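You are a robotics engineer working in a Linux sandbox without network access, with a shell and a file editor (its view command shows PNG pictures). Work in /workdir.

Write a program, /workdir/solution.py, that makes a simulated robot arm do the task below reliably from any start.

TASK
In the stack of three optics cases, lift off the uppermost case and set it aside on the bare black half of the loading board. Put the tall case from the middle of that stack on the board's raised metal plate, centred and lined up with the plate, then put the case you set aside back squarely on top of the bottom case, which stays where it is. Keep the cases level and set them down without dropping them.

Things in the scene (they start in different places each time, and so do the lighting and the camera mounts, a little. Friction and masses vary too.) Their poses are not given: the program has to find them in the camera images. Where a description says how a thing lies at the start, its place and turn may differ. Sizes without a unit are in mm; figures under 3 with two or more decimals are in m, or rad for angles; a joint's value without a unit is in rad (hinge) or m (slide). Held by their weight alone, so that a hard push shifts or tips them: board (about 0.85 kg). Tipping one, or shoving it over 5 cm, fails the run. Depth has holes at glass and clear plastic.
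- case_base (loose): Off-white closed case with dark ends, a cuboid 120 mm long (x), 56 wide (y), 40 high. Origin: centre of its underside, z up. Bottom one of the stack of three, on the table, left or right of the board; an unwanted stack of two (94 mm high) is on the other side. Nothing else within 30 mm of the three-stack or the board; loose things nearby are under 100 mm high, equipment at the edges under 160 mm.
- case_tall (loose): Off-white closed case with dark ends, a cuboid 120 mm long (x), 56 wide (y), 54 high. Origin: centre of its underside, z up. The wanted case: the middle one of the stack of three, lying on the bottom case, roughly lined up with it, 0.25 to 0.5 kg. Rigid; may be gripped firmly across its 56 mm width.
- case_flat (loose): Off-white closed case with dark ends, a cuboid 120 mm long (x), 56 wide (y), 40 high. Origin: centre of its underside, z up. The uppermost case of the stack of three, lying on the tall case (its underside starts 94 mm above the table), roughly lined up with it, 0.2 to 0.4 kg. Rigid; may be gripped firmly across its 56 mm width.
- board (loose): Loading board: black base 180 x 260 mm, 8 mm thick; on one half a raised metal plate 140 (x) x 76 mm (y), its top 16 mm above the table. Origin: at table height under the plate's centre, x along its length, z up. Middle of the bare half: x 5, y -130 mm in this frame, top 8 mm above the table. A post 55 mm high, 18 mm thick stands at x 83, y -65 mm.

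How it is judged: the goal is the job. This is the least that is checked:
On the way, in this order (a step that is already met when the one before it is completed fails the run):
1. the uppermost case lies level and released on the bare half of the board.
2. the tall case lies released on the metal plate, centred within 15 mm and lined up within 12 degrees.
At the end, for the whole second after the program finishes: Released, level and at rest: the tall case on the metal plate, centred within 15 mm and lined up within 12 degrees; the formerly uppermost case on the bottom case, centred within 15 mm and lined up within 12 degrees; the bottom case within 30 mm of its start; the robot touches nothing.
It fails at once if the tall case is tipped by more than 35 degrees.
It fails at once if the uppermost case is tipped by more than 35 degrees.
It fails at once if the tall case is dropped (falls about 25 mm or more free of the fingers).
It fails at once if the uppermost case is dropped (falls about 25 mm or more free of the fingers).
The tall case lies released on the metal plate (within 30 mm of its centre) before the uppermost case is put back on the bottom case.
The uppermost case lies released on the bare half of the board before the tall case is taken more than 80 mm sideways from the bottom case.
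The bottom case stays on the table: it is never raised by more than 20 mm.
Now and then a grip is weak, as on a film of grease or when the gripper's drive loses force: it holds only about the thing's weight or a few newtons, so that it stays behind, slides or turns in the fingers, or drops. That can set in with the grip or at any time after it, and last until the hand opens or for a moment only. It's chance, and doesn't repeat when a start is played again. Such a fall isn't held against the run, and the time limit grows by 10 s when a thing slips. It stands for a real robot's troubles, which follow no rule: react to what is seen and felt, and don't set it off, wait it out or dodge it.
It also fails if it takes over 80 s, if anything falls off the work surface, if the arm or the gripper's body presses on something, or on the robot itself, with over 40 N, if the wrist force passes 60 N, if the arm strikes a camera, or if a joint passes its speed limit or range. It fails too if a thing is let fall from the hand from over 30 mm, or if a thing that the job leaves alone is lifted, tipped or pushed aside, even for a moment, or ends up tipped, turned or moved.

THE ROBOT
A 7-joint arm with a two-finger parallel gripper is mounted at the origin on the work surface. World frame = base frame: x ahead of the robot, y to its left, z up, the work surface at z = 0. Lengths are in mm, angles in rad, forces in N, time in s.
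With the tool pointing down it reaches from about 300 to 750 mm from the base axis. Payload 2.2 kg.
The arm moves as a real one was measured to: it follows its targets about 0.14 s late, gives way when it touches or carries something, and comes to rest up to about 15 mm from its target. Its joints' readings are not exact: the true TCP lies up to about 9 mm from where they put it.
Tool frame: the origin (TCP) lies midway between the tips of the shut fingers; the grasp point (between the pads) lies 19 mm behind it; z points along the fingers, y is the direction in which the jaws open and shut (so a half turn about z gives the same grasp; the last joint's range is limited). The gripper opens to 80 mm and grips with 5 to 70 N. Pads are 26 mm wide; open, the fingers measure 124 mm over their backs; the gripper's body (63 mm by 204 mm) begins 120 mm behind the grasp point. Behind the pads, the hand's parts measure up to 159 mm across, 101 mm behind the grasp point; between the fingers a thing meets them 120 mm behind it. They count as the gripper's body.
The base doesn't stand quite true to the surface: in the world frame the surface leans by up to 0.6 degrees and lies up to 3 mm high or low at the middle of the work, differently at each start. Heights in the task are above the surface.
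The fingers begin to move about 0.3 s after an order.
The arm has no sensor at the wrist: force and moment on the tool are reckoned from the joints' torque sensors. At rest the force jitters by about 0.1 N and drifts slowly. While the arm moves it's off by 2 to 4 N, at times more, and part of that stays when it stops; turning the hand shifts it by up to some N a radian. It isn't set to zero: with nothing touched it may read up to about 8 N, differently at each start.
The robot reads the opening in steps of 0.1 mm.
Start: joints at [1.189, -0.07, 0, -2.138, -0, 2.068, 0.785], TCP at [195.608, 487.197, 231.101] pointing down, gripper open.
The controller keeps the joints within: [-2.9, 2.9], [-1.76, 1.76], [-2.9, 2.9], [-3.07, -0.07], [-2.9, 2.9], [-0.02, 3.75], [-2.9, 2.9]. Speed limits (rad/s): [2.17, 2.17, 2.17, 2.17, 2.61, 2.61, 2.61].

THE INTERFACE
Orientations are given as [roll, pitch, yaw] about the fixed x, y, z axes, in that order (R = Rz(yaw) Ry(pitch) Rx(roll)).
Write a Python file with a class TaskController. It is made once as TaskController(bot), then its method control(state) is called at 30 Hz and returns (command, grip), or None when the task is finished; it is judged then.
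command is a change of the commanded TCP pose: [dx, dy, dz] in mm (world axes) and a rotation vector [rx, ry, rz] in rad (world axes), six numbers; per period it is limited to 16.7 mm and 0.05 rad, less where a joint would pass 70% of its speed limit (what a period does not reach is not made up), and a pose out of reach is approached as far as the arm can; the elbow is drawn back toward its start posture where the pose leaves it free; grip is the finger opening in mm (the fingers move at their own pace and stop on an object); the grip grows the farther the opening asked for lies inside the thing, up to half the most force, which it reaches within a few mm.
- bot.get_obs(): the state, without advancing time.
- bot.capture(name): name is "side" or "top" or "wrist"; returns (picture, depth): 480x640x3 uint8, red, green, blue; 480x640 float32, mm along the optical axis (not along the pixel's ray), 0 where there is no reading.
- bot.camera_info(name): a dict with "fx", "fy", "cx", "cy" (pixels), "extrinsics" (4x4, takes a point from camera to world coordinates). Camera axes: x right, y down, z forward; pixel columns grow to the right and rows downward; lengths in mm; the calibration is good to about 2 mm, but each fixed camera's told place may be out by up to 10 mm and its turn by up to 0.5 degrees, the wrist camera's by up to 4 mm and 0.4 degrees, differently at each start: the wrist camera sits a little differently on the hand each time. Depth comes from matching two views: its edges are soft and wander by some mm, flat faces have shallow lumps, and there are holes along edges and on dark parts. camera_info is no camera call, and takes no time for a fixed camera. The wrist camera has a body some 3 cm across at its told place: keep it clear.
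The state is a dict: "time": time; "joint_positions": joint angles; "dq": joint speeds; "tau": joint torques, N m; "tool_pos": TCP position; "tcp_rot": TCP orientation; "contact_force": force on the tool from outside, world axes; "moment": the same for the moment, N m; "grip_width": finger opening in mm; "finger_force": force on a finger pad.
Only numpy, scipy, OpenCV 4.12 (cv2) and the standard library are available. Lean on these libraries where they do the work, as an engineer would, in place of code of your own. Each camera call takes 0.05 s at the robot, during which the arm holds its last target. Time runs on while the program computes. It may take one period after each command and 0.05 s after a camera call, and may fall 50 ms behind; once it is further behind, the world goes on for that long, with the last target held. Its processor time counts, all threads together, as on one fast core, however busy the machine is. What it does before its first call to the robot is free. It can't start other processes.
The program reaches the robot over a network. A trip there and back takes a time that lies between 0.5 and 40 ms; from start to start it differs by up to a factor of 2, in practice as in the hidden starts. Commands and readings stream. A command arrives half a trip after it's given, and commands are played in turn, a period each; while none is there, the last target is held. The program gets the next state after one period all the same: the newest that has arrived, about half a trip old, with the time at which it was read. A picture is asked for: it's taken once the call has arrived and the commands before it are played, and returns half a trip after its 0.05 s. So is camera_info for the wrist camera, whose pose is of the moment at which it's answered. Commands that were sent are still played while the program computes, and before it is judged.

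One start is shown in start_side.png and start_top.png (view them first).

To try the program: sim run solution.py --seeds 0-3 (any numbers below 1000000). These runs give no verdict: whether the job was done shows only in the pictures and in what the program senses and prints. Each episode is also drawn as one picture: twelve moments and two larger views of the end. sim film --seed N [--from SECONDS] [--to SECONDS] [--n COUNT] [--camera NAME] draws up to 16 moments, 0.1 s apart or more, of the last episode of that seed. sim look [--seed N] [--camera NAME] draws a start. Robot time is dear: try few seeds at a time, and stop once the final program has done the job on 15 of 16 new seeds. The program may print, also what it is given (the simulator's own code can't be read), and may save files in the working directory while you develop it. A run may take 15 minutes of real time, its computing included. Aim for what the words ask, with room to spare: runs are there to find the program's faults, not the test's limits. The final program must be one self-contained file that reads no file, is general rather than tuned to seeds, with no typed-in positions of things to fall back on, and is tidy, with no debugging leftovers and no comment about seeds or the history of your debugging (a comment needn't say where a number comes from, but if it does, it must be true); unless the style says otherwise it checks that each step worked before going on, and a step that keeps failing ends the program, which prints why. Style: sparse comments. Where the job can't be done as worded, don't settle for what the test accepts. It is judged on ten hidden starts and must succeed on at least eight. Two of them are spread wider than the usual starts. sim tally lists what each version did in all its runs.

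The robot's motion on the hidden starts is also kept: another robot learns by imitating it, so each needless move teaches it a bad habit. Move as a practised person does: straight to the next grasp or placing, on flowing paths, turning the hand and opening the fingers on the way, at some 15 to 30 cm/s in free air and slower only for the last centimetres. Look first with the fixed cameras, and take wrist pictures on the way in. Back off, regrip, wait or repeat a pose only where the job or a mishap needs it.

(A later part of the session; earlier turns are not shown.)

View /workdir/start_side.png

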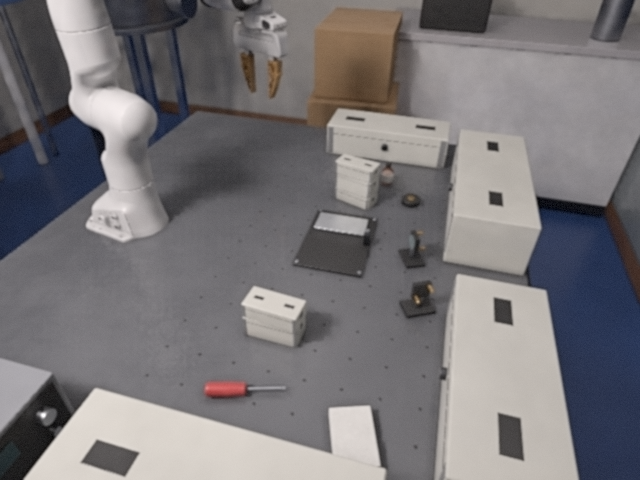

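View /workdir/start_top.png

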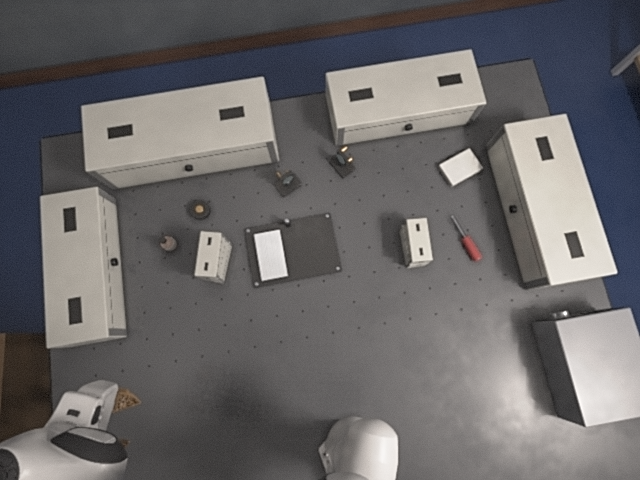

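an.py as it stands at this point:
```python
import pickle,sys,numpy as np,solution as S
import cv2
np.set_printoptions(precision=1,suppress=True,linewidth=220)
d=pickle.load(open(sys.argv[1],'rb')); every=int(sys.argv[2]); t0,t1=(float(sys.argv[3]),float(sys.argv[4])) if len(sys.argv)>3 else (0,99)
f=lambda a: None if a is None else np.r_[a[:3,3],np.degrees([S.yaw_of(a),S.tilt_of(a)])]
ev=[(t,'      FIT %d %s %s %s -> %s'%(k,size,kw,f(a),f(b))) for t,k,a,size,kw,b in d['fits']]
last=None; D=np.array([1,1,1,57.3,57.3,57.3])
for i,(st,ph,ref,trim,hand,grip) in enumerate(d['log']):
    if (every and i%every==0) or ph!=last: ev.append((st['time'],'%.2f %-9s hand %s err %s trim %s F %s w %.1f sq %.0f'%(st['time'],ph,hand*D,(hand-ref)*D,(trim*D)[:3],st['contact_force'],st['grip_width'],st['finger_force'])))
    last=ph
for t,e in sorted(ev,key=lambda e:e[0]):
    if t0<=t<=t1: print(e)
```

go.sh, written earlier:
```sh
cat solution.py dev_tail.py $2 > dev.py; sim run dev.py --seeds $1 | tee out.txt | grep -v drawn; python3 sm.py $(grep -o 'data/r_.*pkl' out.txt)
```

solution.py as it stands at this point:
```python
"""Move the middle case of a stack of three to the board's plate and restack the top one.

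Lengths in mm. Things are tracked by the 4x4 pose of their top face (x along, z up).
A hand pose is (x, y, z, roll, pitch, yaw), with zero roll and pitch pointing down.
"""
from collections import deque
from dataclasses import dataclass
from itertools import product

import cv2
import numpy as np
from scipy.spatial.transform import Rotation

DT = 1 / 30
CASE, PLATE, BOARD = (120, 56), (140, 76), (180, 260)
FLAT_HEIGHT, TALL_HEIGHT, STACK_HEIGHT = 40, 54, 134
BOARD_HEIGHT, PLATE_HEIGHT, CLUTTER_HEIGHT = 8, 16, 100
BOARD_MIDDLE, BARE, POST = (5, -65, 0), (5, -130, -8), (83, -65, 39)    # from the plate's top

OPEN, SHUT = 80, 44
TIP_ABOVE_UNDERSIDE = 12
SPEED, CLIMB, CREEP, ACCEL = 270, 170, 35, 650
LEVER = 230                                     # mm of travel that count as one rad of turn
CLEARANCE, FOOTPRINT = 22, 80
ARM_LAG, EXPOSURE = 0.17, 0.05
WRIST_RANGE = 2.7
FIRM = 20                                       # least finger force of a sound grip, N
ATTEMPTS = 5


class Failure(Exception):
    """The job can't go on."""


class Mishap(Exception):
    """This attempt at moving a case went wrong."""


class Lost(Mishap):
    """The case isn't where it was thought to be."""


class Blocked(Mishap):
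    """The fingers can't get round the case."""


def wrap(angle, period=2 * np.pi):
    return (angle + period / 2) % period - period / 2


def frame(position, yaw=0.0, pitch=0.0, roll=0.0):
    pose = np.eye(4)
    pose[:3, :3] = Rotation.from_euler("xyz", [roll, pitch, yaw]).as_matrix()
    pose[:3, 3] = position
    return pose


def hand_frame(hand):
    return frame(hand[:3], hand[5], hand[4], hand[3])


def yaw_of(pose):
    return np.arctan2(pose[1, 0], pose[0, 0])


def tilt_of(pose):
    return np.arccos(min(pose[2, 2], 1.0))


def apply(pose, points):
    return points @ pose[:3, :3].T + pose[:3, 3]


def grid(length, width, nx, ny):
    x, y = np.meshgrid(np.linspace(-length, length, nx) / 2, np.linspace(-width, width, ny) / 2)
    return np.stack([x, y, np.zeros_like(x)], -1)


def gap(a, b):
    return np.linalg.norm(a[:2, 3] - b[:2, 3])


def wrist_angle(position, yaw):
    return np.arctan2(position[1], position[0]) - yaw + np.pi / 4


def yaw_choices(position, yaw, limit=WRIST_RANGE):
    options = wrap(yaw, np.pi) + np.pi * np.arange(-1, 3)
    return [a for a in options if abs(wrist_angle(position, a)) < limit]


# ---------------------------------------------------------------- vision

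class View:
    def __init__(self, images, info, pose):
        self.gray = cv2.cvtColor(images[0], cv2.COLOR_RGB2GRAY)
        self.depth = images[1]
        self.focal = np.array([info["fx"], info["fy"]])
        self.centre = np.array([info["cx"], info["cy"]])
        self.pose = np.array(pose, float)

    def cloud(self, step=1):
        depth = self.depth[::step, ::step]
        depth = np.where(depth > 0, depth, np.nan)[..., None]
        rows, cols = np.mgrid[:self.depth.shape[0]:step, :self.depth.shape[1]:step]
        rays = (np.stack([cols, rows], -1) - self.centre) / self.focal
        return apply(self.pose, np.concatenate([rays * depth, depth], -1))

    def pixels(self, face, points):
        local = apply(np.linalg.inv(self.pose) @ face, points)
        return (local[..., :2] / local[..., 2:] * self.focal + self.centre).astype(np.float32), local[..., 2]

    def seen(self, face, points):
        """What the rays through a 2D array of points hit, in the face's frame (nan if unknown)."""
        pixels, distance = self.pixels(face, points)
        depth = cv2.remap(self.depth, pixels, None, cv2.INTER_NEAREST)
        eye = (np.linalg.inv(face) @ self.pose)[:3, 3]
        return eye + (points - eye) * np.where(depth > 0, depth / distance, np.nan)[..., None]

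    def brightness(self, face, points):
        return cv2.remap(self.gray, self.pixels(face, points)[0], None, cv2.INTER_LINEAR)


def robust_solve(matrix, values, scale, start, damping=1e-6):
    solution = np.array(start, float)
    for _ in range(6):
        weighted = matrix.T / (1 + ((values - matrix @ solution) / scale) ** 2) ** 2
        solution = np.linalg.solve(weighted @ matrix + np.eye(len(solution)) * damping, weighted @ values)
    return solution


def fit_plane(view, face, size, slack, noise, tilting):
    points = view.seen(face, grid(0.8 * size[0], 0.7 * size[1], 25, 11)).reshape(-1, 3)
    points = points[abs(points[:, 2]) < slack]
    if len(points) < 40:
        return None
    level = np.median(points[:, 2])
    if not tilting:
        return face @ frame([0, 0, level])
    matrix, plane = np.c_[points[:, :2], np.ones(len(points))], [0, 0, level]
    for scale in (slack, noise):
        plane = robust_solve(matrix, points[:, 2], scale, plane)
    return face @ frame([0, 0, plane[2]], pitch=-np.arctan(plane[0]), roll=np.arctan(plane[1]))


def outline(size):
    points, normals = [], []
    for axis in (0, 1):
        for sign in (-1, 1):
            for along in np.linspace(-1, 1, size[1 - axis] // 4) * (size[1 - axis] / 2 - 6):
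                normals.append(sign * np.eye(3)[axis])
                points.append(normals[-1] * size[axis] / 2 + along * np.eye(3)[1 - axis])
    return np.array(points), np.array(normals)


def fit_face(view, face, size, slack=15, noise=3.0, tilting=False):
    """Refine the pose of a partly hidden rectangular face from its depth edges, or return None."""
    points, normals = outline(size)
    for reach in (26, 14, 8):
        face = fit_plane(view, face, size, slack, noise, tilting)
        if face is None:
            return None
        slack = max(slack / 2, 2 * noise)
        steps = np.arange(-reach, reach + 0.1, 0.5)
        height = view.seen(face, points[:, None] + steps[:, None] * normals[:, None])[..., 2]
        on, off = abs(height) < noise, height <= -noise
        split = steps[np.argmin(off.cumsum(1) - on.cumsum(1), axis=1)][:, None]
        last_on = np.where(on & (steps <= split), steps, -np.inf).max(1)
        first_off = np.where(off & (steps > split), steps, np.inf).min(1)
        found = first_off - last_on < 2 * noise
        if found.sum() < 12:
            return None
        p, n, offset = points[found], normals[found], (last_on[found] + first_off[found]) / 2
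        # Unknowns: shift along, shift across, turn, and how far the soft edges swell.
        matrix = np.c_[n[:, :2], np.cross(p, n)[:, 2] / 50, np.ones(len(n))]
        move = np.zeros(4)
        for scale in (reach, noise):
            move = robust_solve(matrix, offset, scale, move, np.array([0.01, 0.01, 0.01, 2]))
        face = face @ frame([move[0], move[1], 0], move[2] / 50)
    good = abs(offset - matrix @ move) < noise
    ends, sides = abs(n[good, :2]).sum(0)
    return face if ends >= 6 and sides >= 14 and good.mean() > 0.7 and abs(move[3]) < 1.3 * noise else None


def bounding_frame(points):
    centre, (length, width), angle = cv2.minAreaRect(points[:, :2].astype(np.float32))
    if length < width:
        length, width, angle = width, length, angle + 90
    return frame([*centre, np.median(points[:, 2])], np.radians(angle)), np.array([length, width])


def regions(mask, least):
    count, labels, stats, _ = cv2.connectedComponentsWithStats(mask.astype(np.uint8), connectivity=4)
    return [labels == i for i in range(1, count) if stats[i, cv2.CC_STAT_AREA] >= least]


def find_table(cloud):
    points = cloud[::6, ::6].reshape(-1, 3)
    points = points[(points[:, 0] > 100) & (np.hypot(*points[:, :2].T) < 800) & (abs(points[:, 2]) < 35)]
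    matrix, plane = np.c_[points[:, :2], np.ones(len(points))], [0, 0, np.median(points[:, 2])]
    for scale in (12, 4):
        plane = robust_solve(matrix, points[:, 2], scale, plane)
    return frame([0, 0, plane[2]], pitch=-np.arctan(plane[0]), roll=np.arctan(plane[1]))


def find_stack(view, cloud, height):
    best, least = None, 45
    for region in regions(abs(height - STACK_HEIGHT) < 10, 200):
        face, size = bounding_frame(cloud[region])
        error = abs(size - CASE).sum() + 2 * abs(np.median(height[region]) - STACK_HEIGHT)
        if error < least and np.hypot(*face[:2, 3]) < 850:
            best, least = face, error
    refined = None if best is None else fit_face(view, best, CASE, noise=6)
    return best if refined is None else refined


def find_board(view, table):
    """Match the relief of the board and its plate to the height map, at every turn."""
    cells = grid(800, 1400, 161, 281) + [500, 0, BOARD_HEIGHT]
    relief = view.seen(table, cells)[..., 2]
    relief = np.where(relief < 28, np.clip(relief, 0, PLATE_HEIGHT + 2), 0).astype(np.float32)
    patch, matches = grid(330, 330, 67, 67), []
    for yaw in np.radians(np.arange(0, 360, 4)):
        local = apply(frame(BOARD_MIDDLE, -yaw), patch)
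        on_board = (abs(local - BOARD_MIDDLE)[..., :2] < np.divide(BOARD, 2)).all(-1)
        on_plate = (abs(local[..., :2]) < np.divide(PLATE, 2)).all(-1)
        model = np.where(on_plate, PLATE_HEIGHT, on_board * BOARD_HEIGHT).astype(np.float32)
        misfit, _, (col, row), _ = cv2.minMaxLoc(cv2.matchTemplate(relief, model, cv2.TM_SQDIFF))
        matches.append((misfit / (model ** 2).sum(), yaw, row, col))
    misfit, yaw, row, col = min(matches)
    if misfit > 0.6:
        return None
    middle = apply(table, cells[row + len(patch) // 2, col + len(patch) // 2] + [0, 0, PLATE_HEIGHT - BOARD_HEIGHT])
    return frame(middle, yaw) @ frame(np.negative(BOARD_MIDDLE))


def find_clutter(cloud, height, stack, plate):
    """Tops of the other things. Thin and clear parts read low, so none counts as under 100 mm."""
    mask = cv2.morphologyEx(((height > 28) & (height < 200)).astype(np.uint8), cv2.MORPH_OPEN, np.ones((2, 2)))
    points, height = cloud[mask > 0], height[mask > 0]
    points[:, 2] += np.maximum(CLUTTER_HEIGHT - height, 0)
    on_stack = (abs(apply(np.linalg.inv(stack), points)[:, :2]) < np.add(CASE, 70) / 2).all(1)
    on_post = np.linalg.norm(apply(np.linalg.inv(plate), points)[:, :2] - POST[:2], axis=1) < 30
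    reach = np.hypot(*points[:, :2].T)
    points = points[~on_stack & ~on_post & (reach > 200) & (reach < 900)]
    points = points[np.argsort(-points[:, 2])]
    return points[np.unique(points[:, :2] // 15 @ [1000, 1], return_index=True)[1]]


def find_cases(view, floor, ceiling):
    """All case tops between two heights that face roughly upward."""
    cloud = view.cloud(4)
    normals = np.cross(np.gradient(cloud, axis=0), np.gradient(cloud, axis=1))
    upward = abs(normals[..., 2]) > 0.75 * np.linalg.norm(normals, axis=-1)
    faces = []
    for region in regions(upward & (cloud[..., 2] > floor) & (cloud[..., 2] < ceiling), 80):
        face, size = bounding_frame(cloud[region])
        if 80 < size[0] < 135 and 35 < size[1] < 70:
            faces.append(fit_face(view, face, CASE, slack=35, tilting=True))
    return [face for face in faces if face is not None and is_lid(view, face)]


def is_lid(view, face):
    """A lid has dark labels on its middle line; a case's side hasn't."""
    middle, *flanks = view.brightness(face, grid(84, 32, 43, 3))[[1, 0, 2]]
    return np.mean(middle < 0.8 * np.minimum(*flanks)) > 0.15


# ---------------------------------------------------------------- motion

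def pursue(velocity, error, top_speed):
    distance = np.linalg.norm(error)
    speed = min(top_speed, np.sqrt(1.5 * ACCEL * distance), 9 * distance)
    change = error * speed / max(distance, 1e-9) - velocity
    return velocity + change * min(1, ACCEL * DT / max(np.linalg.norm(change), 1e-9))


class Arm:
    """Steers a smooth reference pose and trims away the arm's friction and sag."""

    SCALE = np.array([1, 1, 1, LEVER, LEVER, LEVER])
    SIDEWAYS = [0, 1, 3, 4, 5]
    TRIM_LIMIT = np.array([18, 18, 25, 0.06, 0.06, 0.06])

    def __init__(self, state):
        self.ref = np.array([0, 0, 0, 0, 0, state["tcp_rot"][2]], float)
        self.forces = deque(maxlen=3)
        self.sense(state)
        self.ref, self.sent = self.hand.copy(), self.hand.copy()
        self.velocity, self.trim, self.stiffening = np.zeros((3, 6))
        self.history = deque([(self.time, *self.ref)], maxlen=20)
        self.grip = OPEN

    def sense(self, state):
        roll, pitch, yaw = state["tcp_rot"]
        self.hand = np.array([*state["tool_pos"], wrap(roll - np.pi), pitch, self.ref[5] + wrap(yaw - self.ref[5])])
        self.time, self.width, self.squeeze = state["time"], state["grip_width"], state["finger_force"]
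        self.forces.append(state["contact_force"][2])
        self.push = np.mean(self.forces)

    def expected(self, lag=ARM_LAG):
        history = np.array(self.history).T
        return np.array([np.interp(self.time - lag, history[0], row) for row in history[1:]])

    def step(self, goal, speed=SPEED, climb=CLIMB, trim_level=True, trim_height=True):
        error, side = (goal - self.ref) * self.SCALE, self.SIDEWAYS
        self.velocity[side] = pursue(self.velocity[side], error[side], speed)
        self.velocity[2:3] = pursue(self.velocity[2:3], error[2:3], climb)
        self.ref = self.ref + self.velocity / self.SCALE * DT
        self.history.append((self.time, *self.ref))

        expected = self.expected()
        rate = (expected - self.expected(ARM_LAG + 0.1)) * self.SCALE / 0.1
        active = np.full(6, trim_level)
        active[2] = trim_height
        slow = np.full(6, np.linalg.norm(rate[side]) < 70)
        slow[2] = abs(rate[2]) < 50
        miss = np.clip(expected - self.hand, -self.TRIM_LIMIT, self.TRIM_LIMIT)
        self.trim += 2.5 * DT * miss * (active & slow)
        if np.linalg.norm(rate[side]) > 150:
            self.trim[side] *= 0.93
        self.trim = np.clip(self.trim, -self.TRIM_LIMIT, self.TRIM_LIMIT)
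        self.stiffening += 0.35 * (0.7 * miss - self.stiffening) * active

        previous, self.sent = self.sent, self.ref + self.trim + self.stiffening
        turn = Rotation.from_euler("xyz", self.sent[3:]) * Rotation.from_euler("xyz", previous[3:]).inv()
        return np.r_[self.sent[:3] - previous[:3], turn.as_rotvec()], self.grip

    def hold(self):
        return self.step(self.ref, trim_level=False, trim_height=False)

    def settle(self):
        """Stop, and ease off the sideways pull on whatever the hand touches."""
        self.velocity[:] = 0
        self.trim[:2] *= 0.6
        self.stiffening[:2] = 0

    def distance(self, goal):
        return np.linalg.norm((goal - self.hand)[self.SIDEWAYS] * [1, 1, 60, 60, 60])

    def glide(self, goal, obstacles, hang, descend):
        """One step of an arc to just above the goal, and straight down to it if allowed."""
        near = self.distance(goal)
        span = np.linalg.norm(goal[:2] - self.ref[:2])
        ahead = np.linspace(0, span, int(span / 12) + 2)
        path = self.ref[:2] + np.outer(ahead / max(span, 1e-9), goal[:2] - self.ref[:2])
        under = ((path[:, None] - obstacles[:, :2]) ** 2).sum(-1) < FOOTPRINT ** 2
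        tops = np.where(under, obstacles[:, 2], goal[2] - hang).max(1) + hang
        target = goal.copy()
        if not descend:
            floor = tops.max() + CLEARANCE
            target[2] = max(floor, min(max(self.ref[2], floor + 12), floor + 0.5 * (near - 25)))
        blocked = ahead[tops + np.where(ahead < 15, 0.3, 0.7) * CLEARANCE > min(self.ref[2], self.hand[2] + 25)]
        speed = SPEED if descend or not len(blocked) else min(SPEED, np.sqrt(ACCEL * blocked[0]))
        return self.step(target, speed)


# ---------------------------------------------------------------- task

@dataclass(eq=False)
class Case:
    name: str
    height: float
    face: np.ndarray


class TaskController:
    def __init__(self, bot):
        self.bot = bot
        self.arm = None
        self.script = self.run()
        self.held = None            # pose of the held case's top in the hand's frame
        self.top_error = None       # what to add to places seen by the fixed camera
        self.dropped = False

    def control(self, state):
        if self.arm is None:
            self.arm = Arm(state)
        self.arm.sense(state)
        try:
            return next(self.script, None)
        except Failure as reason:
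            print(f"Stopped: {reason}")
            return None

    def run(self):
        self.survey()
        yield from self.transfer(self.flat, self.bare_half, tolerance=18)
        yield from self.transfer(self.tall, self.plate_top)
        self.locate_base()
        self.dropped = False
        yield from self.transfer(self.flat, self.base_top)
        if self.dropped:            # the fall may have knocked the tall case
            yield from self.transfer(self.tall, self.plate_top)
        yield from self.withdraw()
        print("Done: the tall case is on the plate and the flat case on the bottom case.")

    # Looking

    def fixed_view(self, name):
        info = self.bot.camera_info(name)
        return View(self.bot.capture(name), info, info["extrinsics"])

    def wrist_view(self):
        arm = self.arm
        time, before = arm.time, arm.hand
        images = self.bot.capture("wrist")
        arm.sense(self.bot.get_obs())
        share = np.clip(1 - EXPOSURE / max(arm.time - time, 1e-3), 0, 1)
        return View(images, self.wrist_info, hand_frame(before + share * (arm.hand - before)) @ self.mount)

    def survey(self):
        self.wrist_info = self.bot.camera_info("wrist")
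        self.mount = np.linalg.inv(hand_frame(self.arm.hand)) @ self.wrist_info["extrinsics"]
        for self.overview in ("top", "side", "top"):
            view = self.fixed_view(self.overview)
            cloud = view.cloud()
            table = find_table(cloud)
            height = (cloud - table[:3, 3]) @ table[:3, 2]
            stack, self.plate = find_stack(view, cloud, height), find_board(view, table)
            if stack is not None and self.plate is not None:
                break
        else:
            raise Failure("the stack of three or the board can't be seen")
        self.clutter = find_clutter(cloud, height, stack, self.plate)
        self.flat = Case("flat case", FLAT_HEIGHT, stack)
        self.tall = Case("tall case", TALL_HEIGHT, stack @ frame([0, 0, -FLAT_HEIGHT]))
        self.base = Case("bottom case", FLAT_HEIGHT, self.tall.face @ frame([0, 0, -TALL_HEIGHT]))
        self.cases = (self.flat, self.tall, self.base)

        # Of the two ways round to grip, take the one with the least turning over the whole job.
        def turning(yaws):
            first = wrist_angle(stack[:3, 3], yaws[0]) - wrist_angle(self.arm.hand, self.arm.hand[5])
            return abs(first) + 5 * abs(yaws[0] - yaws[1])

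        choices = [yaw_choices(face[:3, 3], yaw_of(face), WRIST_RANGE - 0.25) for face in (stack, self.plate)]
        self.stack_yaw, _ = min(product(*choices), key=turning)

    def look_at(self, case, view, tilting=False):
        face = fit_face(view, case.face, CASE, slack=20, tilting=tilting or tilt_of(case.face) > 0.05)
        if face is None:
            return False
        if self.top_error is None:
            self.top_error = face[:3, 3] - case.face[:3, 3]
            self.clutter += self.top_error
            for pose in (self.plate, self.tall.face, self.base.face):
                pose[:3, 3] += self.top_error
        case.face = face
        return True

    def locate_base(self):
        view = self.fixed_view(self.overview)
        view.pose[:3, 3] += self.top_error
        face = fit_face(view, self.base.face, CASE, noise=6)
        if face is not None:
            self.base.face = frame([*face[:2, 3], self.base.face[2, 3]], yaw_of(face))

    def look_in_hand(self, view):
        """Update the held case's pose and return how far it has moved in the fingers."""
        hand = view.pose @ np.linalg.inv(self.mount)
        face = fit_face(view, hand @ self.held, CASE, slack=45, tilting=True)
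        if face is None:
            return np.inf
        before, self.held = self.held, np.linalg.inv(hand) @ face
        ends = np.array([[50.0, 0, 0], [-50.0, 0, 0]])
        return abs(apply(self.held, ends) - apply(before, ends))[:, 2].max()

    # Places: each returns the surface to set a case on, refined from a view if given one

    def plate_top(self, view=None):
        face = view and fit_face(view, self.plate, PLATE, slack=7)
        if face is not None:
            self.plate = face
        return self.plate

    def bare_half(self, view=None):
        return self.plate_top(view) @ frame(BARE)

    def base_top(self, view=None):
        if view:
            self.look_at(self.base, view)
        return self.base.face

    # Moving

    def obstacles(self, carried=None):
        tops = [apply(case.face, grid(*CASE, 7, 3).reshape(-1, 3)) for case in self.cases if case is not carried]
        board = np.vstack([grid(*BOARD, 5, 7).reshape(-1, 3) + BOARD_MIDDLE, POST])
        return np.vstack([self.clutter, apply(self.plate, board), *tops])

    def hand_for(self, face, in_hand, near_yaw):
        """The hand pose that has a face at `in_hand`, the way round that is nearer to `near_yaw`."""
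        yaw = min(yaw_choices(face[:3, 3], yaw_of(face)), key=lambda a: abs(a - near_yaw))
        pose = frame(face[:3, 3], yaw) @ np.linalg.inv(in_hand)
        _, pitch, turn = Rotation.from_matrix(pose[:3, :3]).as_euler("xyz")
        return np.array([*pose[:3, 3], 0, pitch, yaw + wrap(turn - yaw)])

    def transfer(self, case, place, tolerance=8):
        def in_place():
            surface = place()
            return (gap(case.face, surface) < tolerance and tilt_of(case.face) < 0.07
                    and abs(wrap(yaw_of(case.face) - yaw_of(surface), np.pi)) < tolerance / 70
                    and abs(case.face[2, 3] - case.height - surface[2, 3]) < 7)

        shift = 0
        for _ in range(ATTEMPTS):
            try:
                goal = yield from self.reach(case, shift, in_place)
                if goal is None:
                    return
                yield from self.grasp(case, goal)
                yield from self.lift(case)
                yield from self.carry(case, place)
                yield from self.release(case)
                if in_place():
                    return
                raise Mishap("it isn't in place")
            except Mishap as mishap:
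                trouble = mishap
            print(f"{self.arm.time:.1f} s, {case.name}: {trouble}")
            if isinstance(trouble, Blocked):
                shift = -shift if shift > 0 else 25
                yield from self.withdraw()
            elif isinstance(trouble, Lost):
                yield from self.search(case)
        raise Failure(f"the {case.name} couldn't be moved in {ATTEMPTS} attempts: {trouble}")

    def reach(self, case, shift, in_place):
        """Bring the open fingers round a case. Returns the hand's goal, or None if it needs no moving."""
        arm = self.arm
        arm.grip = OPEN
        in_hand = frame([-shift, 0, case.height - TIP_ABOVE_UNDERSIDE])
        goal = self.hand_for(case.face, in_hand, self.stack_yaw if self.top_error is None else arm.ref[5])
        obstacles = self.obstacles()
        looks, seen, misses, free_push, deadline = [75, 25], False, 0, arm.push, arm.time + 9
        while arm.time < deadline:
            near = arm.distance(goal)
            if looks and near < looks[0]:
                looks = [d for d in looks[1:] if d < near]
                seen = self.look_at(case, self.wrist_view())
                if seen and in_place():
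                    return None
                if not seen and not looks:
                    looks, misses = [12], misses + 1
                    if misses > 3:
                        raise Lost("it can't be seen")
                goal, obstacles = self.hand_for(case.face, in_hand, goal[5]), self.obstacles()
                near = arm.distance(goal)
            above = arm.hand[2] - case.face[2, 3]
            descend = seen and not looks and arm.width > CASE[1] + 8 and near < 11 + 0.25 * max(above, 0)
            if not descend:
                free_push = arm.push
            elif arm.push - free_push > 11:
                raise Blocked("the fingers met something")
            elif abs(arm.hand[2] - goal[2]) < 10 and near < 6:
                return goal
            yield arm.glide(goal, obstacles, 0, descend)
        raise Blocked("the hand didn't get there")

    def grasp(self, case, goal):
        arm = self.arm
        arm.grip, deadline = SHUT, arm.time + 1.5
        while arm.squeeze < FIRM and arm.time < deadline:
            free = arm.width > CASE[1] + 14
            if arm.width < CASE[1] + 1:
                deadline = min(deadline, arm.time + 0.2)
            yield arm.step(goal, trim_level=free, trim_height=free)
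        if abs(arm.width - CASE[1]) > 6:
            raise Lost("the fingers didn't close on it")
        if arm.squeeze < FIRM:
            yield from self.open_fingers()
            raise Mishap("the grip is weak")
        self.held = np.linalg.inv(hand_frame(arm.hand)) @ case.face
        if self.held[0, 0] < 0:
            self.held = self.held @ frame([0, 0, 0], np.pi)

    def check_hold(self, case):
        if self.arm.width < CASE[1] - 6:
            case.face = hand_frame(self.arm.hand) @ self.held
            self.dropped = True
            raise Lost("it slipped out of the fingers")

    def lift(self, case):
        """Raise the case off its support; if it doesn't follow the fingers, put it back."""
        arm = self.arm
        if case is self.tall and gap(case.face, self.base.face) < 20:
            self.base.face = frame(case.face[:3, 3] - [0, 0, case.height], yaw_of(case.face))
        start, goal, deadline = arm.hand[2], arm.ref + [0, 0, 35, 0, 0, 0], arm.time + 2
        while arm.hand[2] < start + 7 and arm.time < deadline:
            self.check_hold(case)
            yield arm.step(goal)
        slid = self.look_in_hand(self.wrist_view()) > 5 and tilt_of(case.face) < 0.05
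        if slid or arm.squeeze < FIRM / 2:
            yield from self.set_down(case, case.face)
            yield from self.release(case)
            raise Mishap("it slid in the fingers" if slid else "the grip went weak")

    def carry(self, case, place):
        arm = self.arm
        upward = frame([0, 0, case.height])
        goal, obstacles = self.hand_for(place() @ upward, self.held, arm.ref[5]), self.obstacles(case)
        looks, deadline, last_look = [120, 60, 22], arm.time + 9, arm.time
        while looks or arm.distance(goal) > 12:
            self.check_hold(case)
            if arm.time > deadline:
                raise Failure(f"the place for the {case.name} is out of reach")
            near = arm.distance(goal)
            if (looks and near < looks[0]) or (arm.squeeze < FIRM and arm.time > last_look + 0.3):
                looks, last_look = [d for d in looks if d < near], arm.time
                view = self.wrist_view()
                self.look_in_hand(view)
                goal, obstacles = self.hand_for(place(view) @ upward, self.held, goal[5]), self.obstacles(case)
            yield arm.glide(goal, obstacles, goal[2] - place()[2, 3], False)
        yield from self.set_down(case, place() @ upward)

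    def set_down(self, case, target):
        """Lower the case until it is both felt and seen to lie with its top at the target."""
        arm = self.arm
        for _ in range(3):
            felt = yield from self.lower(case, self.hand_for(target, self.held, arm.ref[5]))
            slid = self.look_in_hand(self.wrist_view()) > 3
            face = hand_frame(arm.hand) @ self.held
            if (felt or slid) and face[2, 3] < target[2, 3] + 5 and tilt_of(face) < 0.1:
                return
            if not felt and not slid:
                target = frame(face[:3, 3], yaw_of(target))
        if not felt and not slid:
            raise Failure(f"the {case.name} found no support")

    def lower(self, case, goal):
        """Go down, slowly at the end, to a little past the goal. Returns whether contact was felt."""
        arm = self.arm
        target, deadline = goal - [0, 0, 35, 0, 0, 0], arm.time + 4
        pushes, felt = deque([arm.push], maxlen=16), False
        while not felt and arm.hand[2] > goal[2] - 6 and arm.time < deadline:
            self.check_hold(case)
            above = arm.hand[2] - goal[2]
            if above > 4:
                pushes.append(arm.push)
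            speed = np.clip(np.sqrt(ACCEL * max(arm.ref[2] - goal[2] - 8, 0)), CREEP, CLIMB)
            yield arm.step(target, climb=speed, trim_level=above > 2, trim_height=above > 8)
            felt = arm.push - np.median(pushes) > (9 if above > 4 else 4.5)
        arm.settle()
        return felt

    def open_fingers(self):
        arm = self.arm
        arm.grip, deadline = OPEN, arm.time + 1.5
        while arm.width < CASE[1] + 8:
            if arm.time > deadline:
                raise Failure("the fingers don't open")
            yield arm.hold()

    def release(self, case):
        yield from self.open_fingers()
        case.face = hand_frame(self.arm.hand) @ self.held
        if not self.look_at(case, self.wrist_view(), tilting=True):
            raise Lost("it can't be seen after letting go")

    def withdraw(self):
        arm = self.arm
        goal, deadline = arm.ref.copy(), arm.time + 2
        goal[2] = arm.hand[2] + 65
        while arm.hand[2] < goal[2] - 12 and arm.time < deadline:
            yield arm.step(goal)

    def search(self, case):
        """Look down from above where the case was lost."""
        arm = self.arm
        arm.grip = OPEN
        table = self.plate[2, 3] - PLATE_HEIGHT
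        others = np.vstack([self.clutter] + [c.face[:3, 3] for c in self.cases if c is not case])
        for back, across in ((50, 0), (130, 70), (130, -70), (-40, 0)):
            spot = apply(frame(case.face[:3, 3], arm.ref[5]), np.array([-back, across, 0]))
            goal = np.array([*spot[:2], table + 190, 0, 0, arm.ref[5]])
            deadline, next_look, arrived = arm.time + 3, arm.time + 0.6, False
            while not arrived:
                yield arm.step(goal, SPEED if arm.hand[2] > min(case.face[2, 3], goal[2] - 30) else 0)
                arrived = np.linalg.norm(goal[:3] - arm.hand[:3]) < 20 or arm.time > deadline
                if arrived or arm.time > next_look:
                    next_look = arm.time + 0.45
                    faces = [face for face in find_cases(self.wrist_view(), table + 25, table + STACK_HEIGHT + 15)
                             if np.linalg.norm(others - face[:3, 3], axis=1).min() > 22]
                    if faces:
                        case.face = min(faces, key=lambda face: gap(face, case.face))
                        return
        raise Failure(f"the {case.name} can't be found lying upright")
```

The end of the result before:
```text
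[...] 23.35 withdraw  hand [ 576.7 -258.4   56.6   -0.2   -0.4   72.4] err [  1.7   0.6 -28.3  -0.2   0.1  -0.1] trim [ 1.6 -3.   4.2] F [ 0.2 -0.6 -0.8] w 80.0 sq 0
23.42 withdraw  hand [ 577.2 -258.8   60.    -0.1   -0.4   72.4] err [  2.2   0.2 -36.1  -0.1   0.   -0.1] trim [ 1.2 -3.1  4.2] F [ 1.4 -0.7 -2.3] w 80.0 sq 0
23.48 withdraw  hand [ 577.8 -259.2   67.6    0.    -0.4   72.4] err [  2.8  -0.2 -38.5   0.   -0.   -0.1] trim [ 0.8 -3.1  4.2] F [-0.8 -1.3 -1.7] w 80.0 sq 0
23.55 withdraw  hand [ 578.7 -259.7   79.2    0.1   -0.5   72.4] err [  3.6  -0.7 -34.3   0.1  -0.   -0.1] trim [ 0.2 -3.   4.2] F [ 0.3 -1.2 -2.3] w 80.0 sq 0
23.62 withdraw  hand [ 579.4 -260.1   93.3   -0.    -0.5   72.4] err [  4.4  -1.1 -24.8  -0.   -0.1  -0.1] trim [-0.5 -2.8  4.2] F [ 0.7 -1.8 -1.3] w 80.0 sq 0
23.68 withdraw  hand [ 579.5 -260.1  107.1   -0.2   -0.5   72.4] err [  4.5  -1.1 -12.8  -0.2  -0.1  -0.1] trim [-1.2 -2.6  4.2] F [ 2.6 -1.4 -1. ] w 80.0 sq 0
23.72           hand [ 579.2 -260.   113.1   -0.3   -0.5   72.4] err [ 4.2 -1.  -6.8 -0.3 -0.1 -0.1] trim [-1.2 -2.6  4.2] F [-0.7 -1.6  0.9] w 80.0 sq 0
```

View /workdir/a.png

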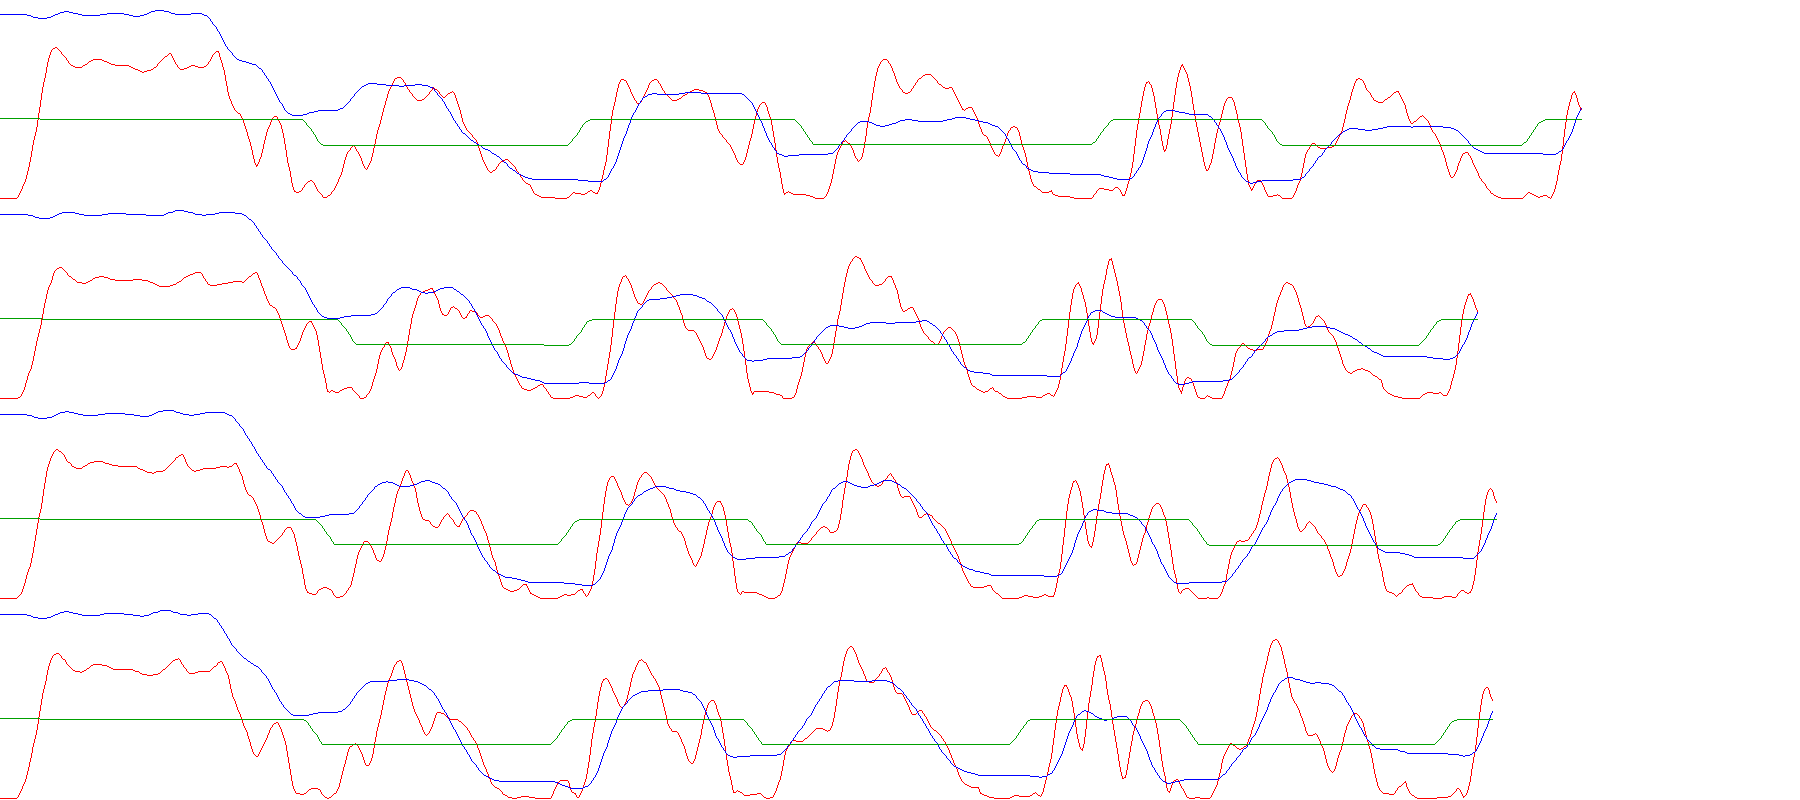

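```bash
cd /workdir; python3 an.py data/r_572_-260.pkl 2 3.6 5.3| cut -c1-180;  python3 an.py data/r_572_-260.pkl 2 18.0 19.6| cut -c1-180
```

```text
3.63 reach     hand [ 556.2 -235.5  172.1    0.1    0.7   70.8] err [-11.5  20.7   4.8   0.1   0.7  -1. ] trim [ 0. -0.  1.] F [ 0.3 -1.8 -1.6] w 80.0 sq 0
      FIT 2 (120, 56) {'slack': 20, 'tilting': np.False_} [ 569.4 -260.3  138.3   72.     0. ] -> [ 569.9 -261.5  137.7   72.     0. ]
3.75 reach     hand [ 562.3 -250.4  169.4   -0.2    0.7   71.3] err [-6.6  8.5  8.9 -0.2  0.7 -0.6] trim [ 0.  -0.   1.4] F [ 1.  -0.5 -1.8] w 80.0 sq 0
3.82 reach     hand [ 563.8 -256.2  167.7   -0.2    0.6   71.4] err [-5.6  4.  16.9 -0.2  0.6 -0.5] trim [ 0.  -0.   1.4] F [ 0.2  0.2 -1.2] w 80.0 sq 0
3.88 reach     hand [ 564.1 -259.   164.4   -0.     0.5   71.6] err [-5.6  1.9 24.9 -0.   0.5 -0.4] trim [0.7 0.2 1.4] F [ 0.2 -1.7  2.1] w 80.0 sq 0
3.95 reach     hand [ 564.3 -259.6  158.6    0.2    0.4   71.7] err [-5.5  1.6 29.8  0.2  0.4 -0.3] trim [1.5 0.2 1.4] F [-0.2 -1.3  1. ] w 80.0 sq 0
4.02 reach     hand [ 566.  -259.6  150.6    0.2    0.3   71.8] err [-3.9  1.7 30.4  0.2  0.3 -0.2] trim [2.2 0.1 1.4] F [-0.5 -0.3  0.7] w 80.0 sq 0
4.08 reach     hand [ 568.5 -259.7  140.9    0.2    0.3   71.9] err [-1.4  1.8 26.5  0.2  0.3 -0.1] trim [ 2.5 -0.1  1.4] F [ 0.9  0.4 -2. ] w 80.0 sq 0
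4.15 reach     hand [ 570.7 -259.9  130.1    0.2    0.5   72. ] err [ 0.8  1.5 18.5  0.2  0.5 -0. ] trim [ 2.4 -0.3  1.4] F [ 0.2 -0.3  0.3] w 80.0 sq 0
4.22 grasp     hand [ 571.6 -260.5  119.6    0.3    0.6   72. ] err [ 1.7  1.   9.   0.3  0.6 -0. ] trim [ 2.1 -0.5  1.4] F [-0.4 -1.3 -2.5] w 80.0 sq 0
4.28 grasp     hand [ 571.4 -261.3  111.1    0.5    0.7   72. ] err [ 1.5  0.2  1.   0.5  0.7 -0. ] trim [ 1.9 -0.6  1.4] F [-0.7  0.5 -1.1] w 80.0 sq 0
4.35 grasp     hand [ 570.8 -262.1  106.1    0.6    0.7   71.9] err [ 0.8 -0.6 -3.9  0.6  0.7 -0.1] trim [ 1.7 -0.5  1.8] F [-1.7  0.1 -3. ] w 80.0 sq 0
4.42 grasp     hand [ 570.4 -262.7  104.4    0.5    0.5   71.9] err [ 0.5 -1.2 -5.4  0.5  0.5 -0.1] trim [ 1.6 -0.3  2.8] F [-0.8 -1.4 -2. ] w 80.0 sq 0
4.48 grasp     hand [ 570.7 -263.6  104.5    0.4    0.3   71.8] err [ 0.8 -2.1 -5.3  0.4  0.3 -0.2] trim [1.5 0.  3.7] F [-0.  -2.5 -1.7] w 80.0 sq 0
4.55 grasp     hand [ 571.2 -263.7  105.4    0.3    0.1   71.7] err [ 1.3 -2.2 -4.3  0.3  0.1 -0.3] trim [1.3 0.4 4.5] F [ 0.1 -0.9 -1.9] w 78.9 sq 0
4.62 grasp     hand [ 572.2 -263.   107.     0.1   -0.1   71.7] err [ 2.2 -1.5 -2.7  0.1 -0.1 -0.3] trim [1.  0.7 5. ] F [-1.  -2.2 -0.4] w 73.8 sq 0
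4.68 grasp     hand [ 573.4 -261.8  108.7   -0.1   -0.4   71.8] err [ 3.4 -0.3 -1.  -0.1 -0.4 -0.2] trim [0.8 0.8 5.2] F [-1.  -1.2 -1. ] w 67.6 sq 0
4.75 grasp     hand [ 574.4 -260.7  110.    -0.2   -0.5   71.9] err [ 4.4  0.8  0.3 -0.2 -0.5 -0.1] trim [0.8 0.8 5.2] F [ 0.4 -0.6 -0.2] w 61.0 sq 0
4.82 lift      hand [ 574.7 -259.9  110.5   -0.3   -0.6   72.1] err [ 4.8  1.6  0.1 -0.3 -0.6  0.1] trim [0.4 0.6 5.1] F [ 1.3 -1.1 -1.8] w 54.4 sq 25
4.88 lift      hand [ 574.7 -259.7  110.5   -0.2   -0.6   72.2] err [ 4.7  1.8 -3.6 -0.2 -0.6  0.2] trim [-0.4  0.3  5. ] F [ 1.6 -1.3  1.2] w 53.9 sq 35
4.95 lift      hand [ 574.4 -260.   110.5   -0.2   -0.6   72.4] err [  4.5   1.5 -10.   -0.2  -0.6   0.4] trim [-1.2  0.1  4.9] F [ 1.4 -1.6 -1.3] w 53.9 sq 35
5.02 lift      hand [ 574.  -260.8  110.7   -0.2   -0.4   72.6] err [  4.    0.7 -18.8  -0.2  -0.4   0.6] trim [-1.9 -0.1  4.9] F [ 1.6 -1.4 -2.4] w 53.9 sq 35
5.08 lift      hand [ 572.9 -261.9  111.5   -0.1   -0.2   72.7] err [  2.9  -0.4 -25.4  -0.1  -0.2   0.7] trim [-2.4 -0.1  5.2] F [ 0.5 -0.8 -4.8] w 53.9 sq 35
5.15 lift      hand [ 571.1 -262.5  114.2    0.1   -0.1   72.6] err [  1.1  -1.  -27.3   0.1  -0.1   0.6] trim [-2.7  0.1  5.2] F [ 1.1 -0.3 -4.1] w 53.9 sq 35
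5.22 carry     hand [ 569.  -261.5  124.4    0.2   -0.2   72.4] err [ -1.1  -0.5 -19.1   0.2  -0.2   0.5] trim [-2.7  0.1  5.2] F [ 1.3  0.1 -5.2] w 53.9 sq 35
      FIT 3 (120, 56) {'slack': 45, 'tilting': True} [ 565.2 -263.6  146.6   72.4    0.7] -> [ 567.  -263.3  146.3   72.3    1.2]
      FIT 19 (120, 56) {'slack': 20, 'tilting': np.False_} [650.4  38.8  51.6  10.1   0.3] -> [650.3  37.9  51.4  10.3   0.3]
18.03 reach     hand [642.5  51.1 106.   -0.7  -0.3   9.7] err [-6.7  7.1  9.8 -0.7 -0.3 -0.5] trim [-1.1 -0.4  2.7] F [-5.6 -1.5 -0.7] w 80.0 sq 0
18.10 reach     hand [643.7  46.7 105.   -0.7  -0.3   9.7] err [-6.2  6.6 18.3 -0.7 -0.3 -0.5] trim [-1.  -0.3  2.3] F [-4.5 -3.   0.4] w 80.0 sq 0
18.17 reach     hand [643.8  44.2 102.   -0.7  -0.1   9.9] err [-6.3  5.3 26.6 -0.7 -0.1 -0.4] trim [-0.6 -0.1  1.9] F [-5.8 -2.9  1.6] w 80.0 sq 0
18.23 reach     hand [643.8  42.4  96.   -0.7   0.1  10. ] err [-6.4  4.  31.9 -0.7  0.1 -0.3] trim [ 0.3 -0.   1.9] F [-5.6 -3.1  1.5] w 80.0 sq 0
18.30 reach     hand [644.7  41.   87.   -0.6   0.2  10. ] err [-5.6  2.9 34.2 -0.6  0.2 -0.3] trim [ 1.2 -0.3  1.9] F [-4.8 -2.8  1.1] w 80.0 sq 0
18.37 reach     hand [646.1  39.8  75.5  -0.6   0.2  10.1] err [-4.2  1.8 33.5 -0.6  0.2 -0.2] trim [ 2.  -0.5  1.9] F [-6.1 -1.6 -0.1] w 80.0 sq 0
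18.43 reach     hand [647.4  38.3  62.4  -0.5   0.1  10.2] err [-2.9  0.3 28.8 -0.5  0.1 -0.1] trim [ 2.5 -0.5  1.9] F [-6.2 -2.2 -0.7] w 80.0 sq 0
18.50 reach     hand [648.   36.7  49.   -0.5   0.2  10.2] err [-2.3 -1.2 21.  -0.5  0.2 -0.1] trim [ 2.9 -0.4  1.9] F [-5.9 -1.6 -0.2] w 80.0 sq 0
18.57 reach     hand [648.   35.5  36.8  -0.5   0.3  10.2] err [-2.3 -2.4 11.6 -0.5  0.3 -0.1] trim [3.3 0.  1.9] F [-5.3 -3.6 -2. ] w 80.0 sq 0
18.60 grasp     hand [647.9  35.1  31.7  -0.5   0.3  10.2] err [-2.4 -2.8  7.1 -0.5  0.3 -0.1] trim [3.5 0.2 1.9] F [-5.1 -2.6 -0.9] w 80.0 sq 0
18.63 grasp     hand [647.8  34.9  27.5  -0.5   0.4  10.1] err [-2.5 -3.   3.2 -0.5  0.4 -0.1] trim [3.7 0.5 1.9] F [-4.5 -2.5 -0.7] w 80.0 sq 0
18.70 grasp     hand [647.6  35.1  21.8  -0.5   0.4  10.1] err [-2.7 -2.8 -2.  -0.5  0.4 -0.1] trim [4.1 1.  1.9] F [-5.3 -1.6 -1.3] w 80.0 sq 0
18.77 grasp     hand [647.9  35.9  19.9  -0.4   0.4  10.2] err [-2.4 -2.  -3.7 -0.4  0.4 -0.1] trim [4.5 1.3 2.3] F [-5.1 -2.8 -2.2] w 80.0 sq 0
18.83 grasp     hand [649.   36.9  20.6  -0.4   0.3  10.2] err [-1.3 -1.  -2.9 -0.4  0.3 -0.1] trim [4.8 1.6 2.9] F [-5.3 -3.4 -0.4] w 80.0 sq 0
18.90 grasp     hand [650.8  37.7  22.   -0.3   0.1  10.2] err [ 0.5 -0.2 -1.4 -0.3  0.1 -0.1] trim [4.8 1.6 3.3] F [-5.6 -3.8 -0. ] w 80.0 sq 0
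18.97 grasp     hand [652.3  38.2  23.2  -0.3  -0.1  10.2] err [ 2.   0.3 -0.2 -0.3 -0.1 -0.1] trim [4.5 1.6 3.4] F [-4.9 -4.  -0.3] w 76.7 sq 0
19.03 grasp     hand [652.9  38.2  23.7  -0.3  -0.2  10.2] err [ 2.6  0.3  0.3 -0.3 -0.2 -0.1] trim [4.1 1.5 3.4] F [-5.5 -4.  -0.4] w 70.8 sq 0
19.10 grasp     hand [653.   37.8  23.7  -0.3  -0.2  10.2] err [ 2.7 -0.1  0.3 -0.3 -0.2 -0.1] trim [4.1 1.5 3.4] F [-5.4 -3.9 -0.7] w 64.2 sq 0
19.17 grasp     hand [653.   37.3  23.7  -0.3  -0.2  10.2] err [ 2.7 -0.6  0.3 -0.3 -0.2 -0.1] trim [4.1 1.5 3.4] F [-5.5 -4.9  0.1] w 57.7 sq 0
19.20 lift      hand [653.   37.1  23.7  -0.3  -0.2  10.2] err [ 2.7 -0.8 -0.4 -0.3 -0.2 -0.1] trim [3.9 1.6 3.3] F [-5.6 -2.9  0.5] w 54.4 sq 26
19.23 lift      hand [653.   37.1  23.7  -0.2  -0.2  10.2] err [ 2.7 -0.8 -1.9 -0.2 -0.2 -0.1] trim [3.7 1.7 3.3] F [-5.6 -3.3  0.6] w 53.9 sq 35
19.30 lift      hand [653.   37.1  23.7  -0.2  -0.2  10.2] err [ 2.7 -0.8 -6.9 -0.2 -0.2 -0.1] trim [3.2 1.8 3.3] F [-5.6 -3.6  0.9] w 53.9 sq 35
19.37 lift      hand [653.   37.1  23.7  -0.2  -0.2  10.2] err [  2.7  -0.8 -14.8  -0.2  -0.2  -0.1] trim [2.8 1.9 3.3] F [-4.7 -3.7 -1.3] w 53.9 sq 35
19.43 lift      hand [652.8  37.2  23.9  -0.2  -0.2  10.2] err [  2.5  -0.7 -23.4  -0.2  -0.2  -0.1] trim [2.3 2.1 3.7] F [-5.3 -3.6 -4.2] w 53.9 sq 35
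19.50 lift      hand [651.7  37.5  25.   -0.1   0.1  10.2] err [  1.4  -0.4 -28.2  -0.1   0.1  -0.1] trim [2.  2.1 3.7] F [-6.  -3.6 -4.4] w 53.9 sq 35
19.57 lift      hand [650.8  38.   28.7  -0.1   0.3  10.3] err [  0.5   0.1 -27.6  -0.1   0.3  -0. ] trim [1.9 2.2 3.7] F [-5.6 -2.4 -5.9] w 53.9 sq 35
19.60 carry     hand [651.1  38.4  36.9  -0.    0.3  10.3] err [  0.8   0.5 -21.3  -0.    0.3  -0. ] trim [1.9 2.1 3.7] F [-6.1 -1.9 -4.9] w 53.9 sq 35
```

```bash
cd /workdir; python3 - <<'E'
s=open('solution.py').read()
def rep(a,b):
    global s
    assert s.count(a)==1,a
    s=s.replace(a,b)
rep("TIP_ABOVE_UNDERSIDE = 12","TIP_ABOVE_UNDERSIDE = 13")
rep("def pursue(velocity, error, top_speed):","def pursue(velocity, error, top_speed, gain=9):")
rep("9 * distance)","gain * distance)")
rep("error[2:3], climb)","error[2:3], climb, 9 if error[2] > 0 else 6)")
rep("(0.7 * miss - self.stiffening)","(self.STIFFEN * miss - self.stiffening)")
rep("    TRIM_LIMIT =","    STIFFEN = np.array([0.6, 0.6, 0.35, 0.5, 0.5, 0.5])\n    TRIM_LIMIT =")
rep("""        previous, self.sent = self.sent, self.ref + self.trim + self.stiffening
""","""        change = self.ref + self.trim + self.stiffening - self.sent
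        change /= max(1, np.linalg.norm(change[:3]) / 14, np.linalg.norm(change[3:]) / 0.046)
        previous, self.sent = self.sent, self.sent + change
""")
rep("np.r_[self.sent[:3] - previous[:3], turn","np.r_[change[:3], turn")
rep('''        """Stop, and ease off the sideways pull on whatever the hand touches."""
        self.velocity[:] = 0
        self.trim[:2] *= 0.6
        self.stiffening[:2] = 0
''','''        """Stop, and ease off the push on whatever the hand touches."""
        self.velocity[:] = self.stiffening[:3] = 0
        self.trim[:3] *= [0.6, 0.6, 0]
        self.ref[2] = self.hand[2]
        self.history.clear()
        self.history.append((self.time, *self.ref))
''')
open('solution.py','w').write(s)
E
cat > inj.py <<'E'
_Dev=TaskController
class TaskController(_Dev):
    n={}; until=-1; fake=False; last=''; t0=0; val=0
    def control(s,st):
        if s.fake and s.arm.time<s.until+.3 and s.arm.grip==SHUT and st['grip_width']<58: st=dict(st,finger_force=35.)
        return super().control(st)
    def meddle(s,r,ph):
        t=s.arm.time
        if ph!=s.last: s.n[ph]=s.n.get(ph,0)+1; s.t0=t; s.last=ph
        for e in PLAN:
            if e[0]==ph and e[1]==s.n[ph] and t>=s.t0+e[2]:
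                PLAN.remove(e); s.until=t+e[3]; s.val=e[4]; s.fake=e[5]; print('inject',e,round(t,2)); break
        if s.arm.grip==OPEN: s.until=-1
        return (r[0],s.val) if t<s.until else r
E
(cat inj.py; echo "PLAN=[('grasp',1,0.0,1.6,55.8,True),('carry',3,0.6,0.2,60,False)]") > i1.py
(cat inj.py; echo "PLAN=[('carry',1,0.3,0.07,56.5,False),('carry',2,0.2,9,55.5,False),('grasp',3,0,9,55.3,False)]") > i2.py
bash go.sh 5 i1.py; bash go.sh 6 i2.py
```

```text
seed 5: ran (31.39 s, 0.13 s of it while the program computed)
  peaks (forces smoothed over 0.04 s; joint_speed as a share of its limit): {'wrist_N': 5.43, 'joint_speed': 0.5}
  printed:
    inject ('grasp', 1, 0.0, 1.6, 55.8, True) 2.99
    5.5 s, flat case: the grip went weak
    inject ('carry', 3, 0.6, 0.2, 60, False) 21.22
    21.9 s, flat case: it slipped out of the fingers
    Done: the tall case is on the plate and the flat case on the bottom case.
    data/r_562_189.pkl
    tall case [ 2.2  2.6 54.5] 0.2
    flat case [ 0.2 -0.1 40.1] 0.1
1 run
data/r_562_189.pkl T 30.1 vmax 299 q7 2.55 G1.9 G5.6 R1.3 G2.1 R2.0 G1.7 G2.4 R3.3 nofit [(8.0, 140, 'slack'), (15.3, 140, 'slack'), (16.1, 140, 'slack'), (26.3, 120, 'slack')]
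seed 6: ran (24.6 s, 0.07 s of it while the program computed)
  peaks (forces smoothed over 0.04 s; joint_speed as a share of its limit): {'wrist_N': 6.59, 'joint_speed': 0.24}
  printed:
    inject ('carry', 1, 0.3, 0.07, 56.5, False) 4.28
    inject ('carry', 2, 0.2, 9, 55.5, False) 11.64
    inject ('grasp', 3, 0, 9, 55.3, False) 16.71
    17.9 s, flat case: the grip is weak
    Done: the tall case is on the plate and the flat case on the bottom case.
    data/r_592_176.pkl
    tall case [-0.1 -0.1 53.8] -0.1
    flat case [ 1.3 -0.3 40.5] -0.0
1 run
data/r_592_176.pkl T 23.3 vmax 299 q7 0.79 G1.9 R4.6 G2.1 R3.9 G1.7 G1.3 R0.9 nofit [(12.0, 140, 'slack'), (13.2, 140, 'slack'), (21.2, 120, 'slack')]
```

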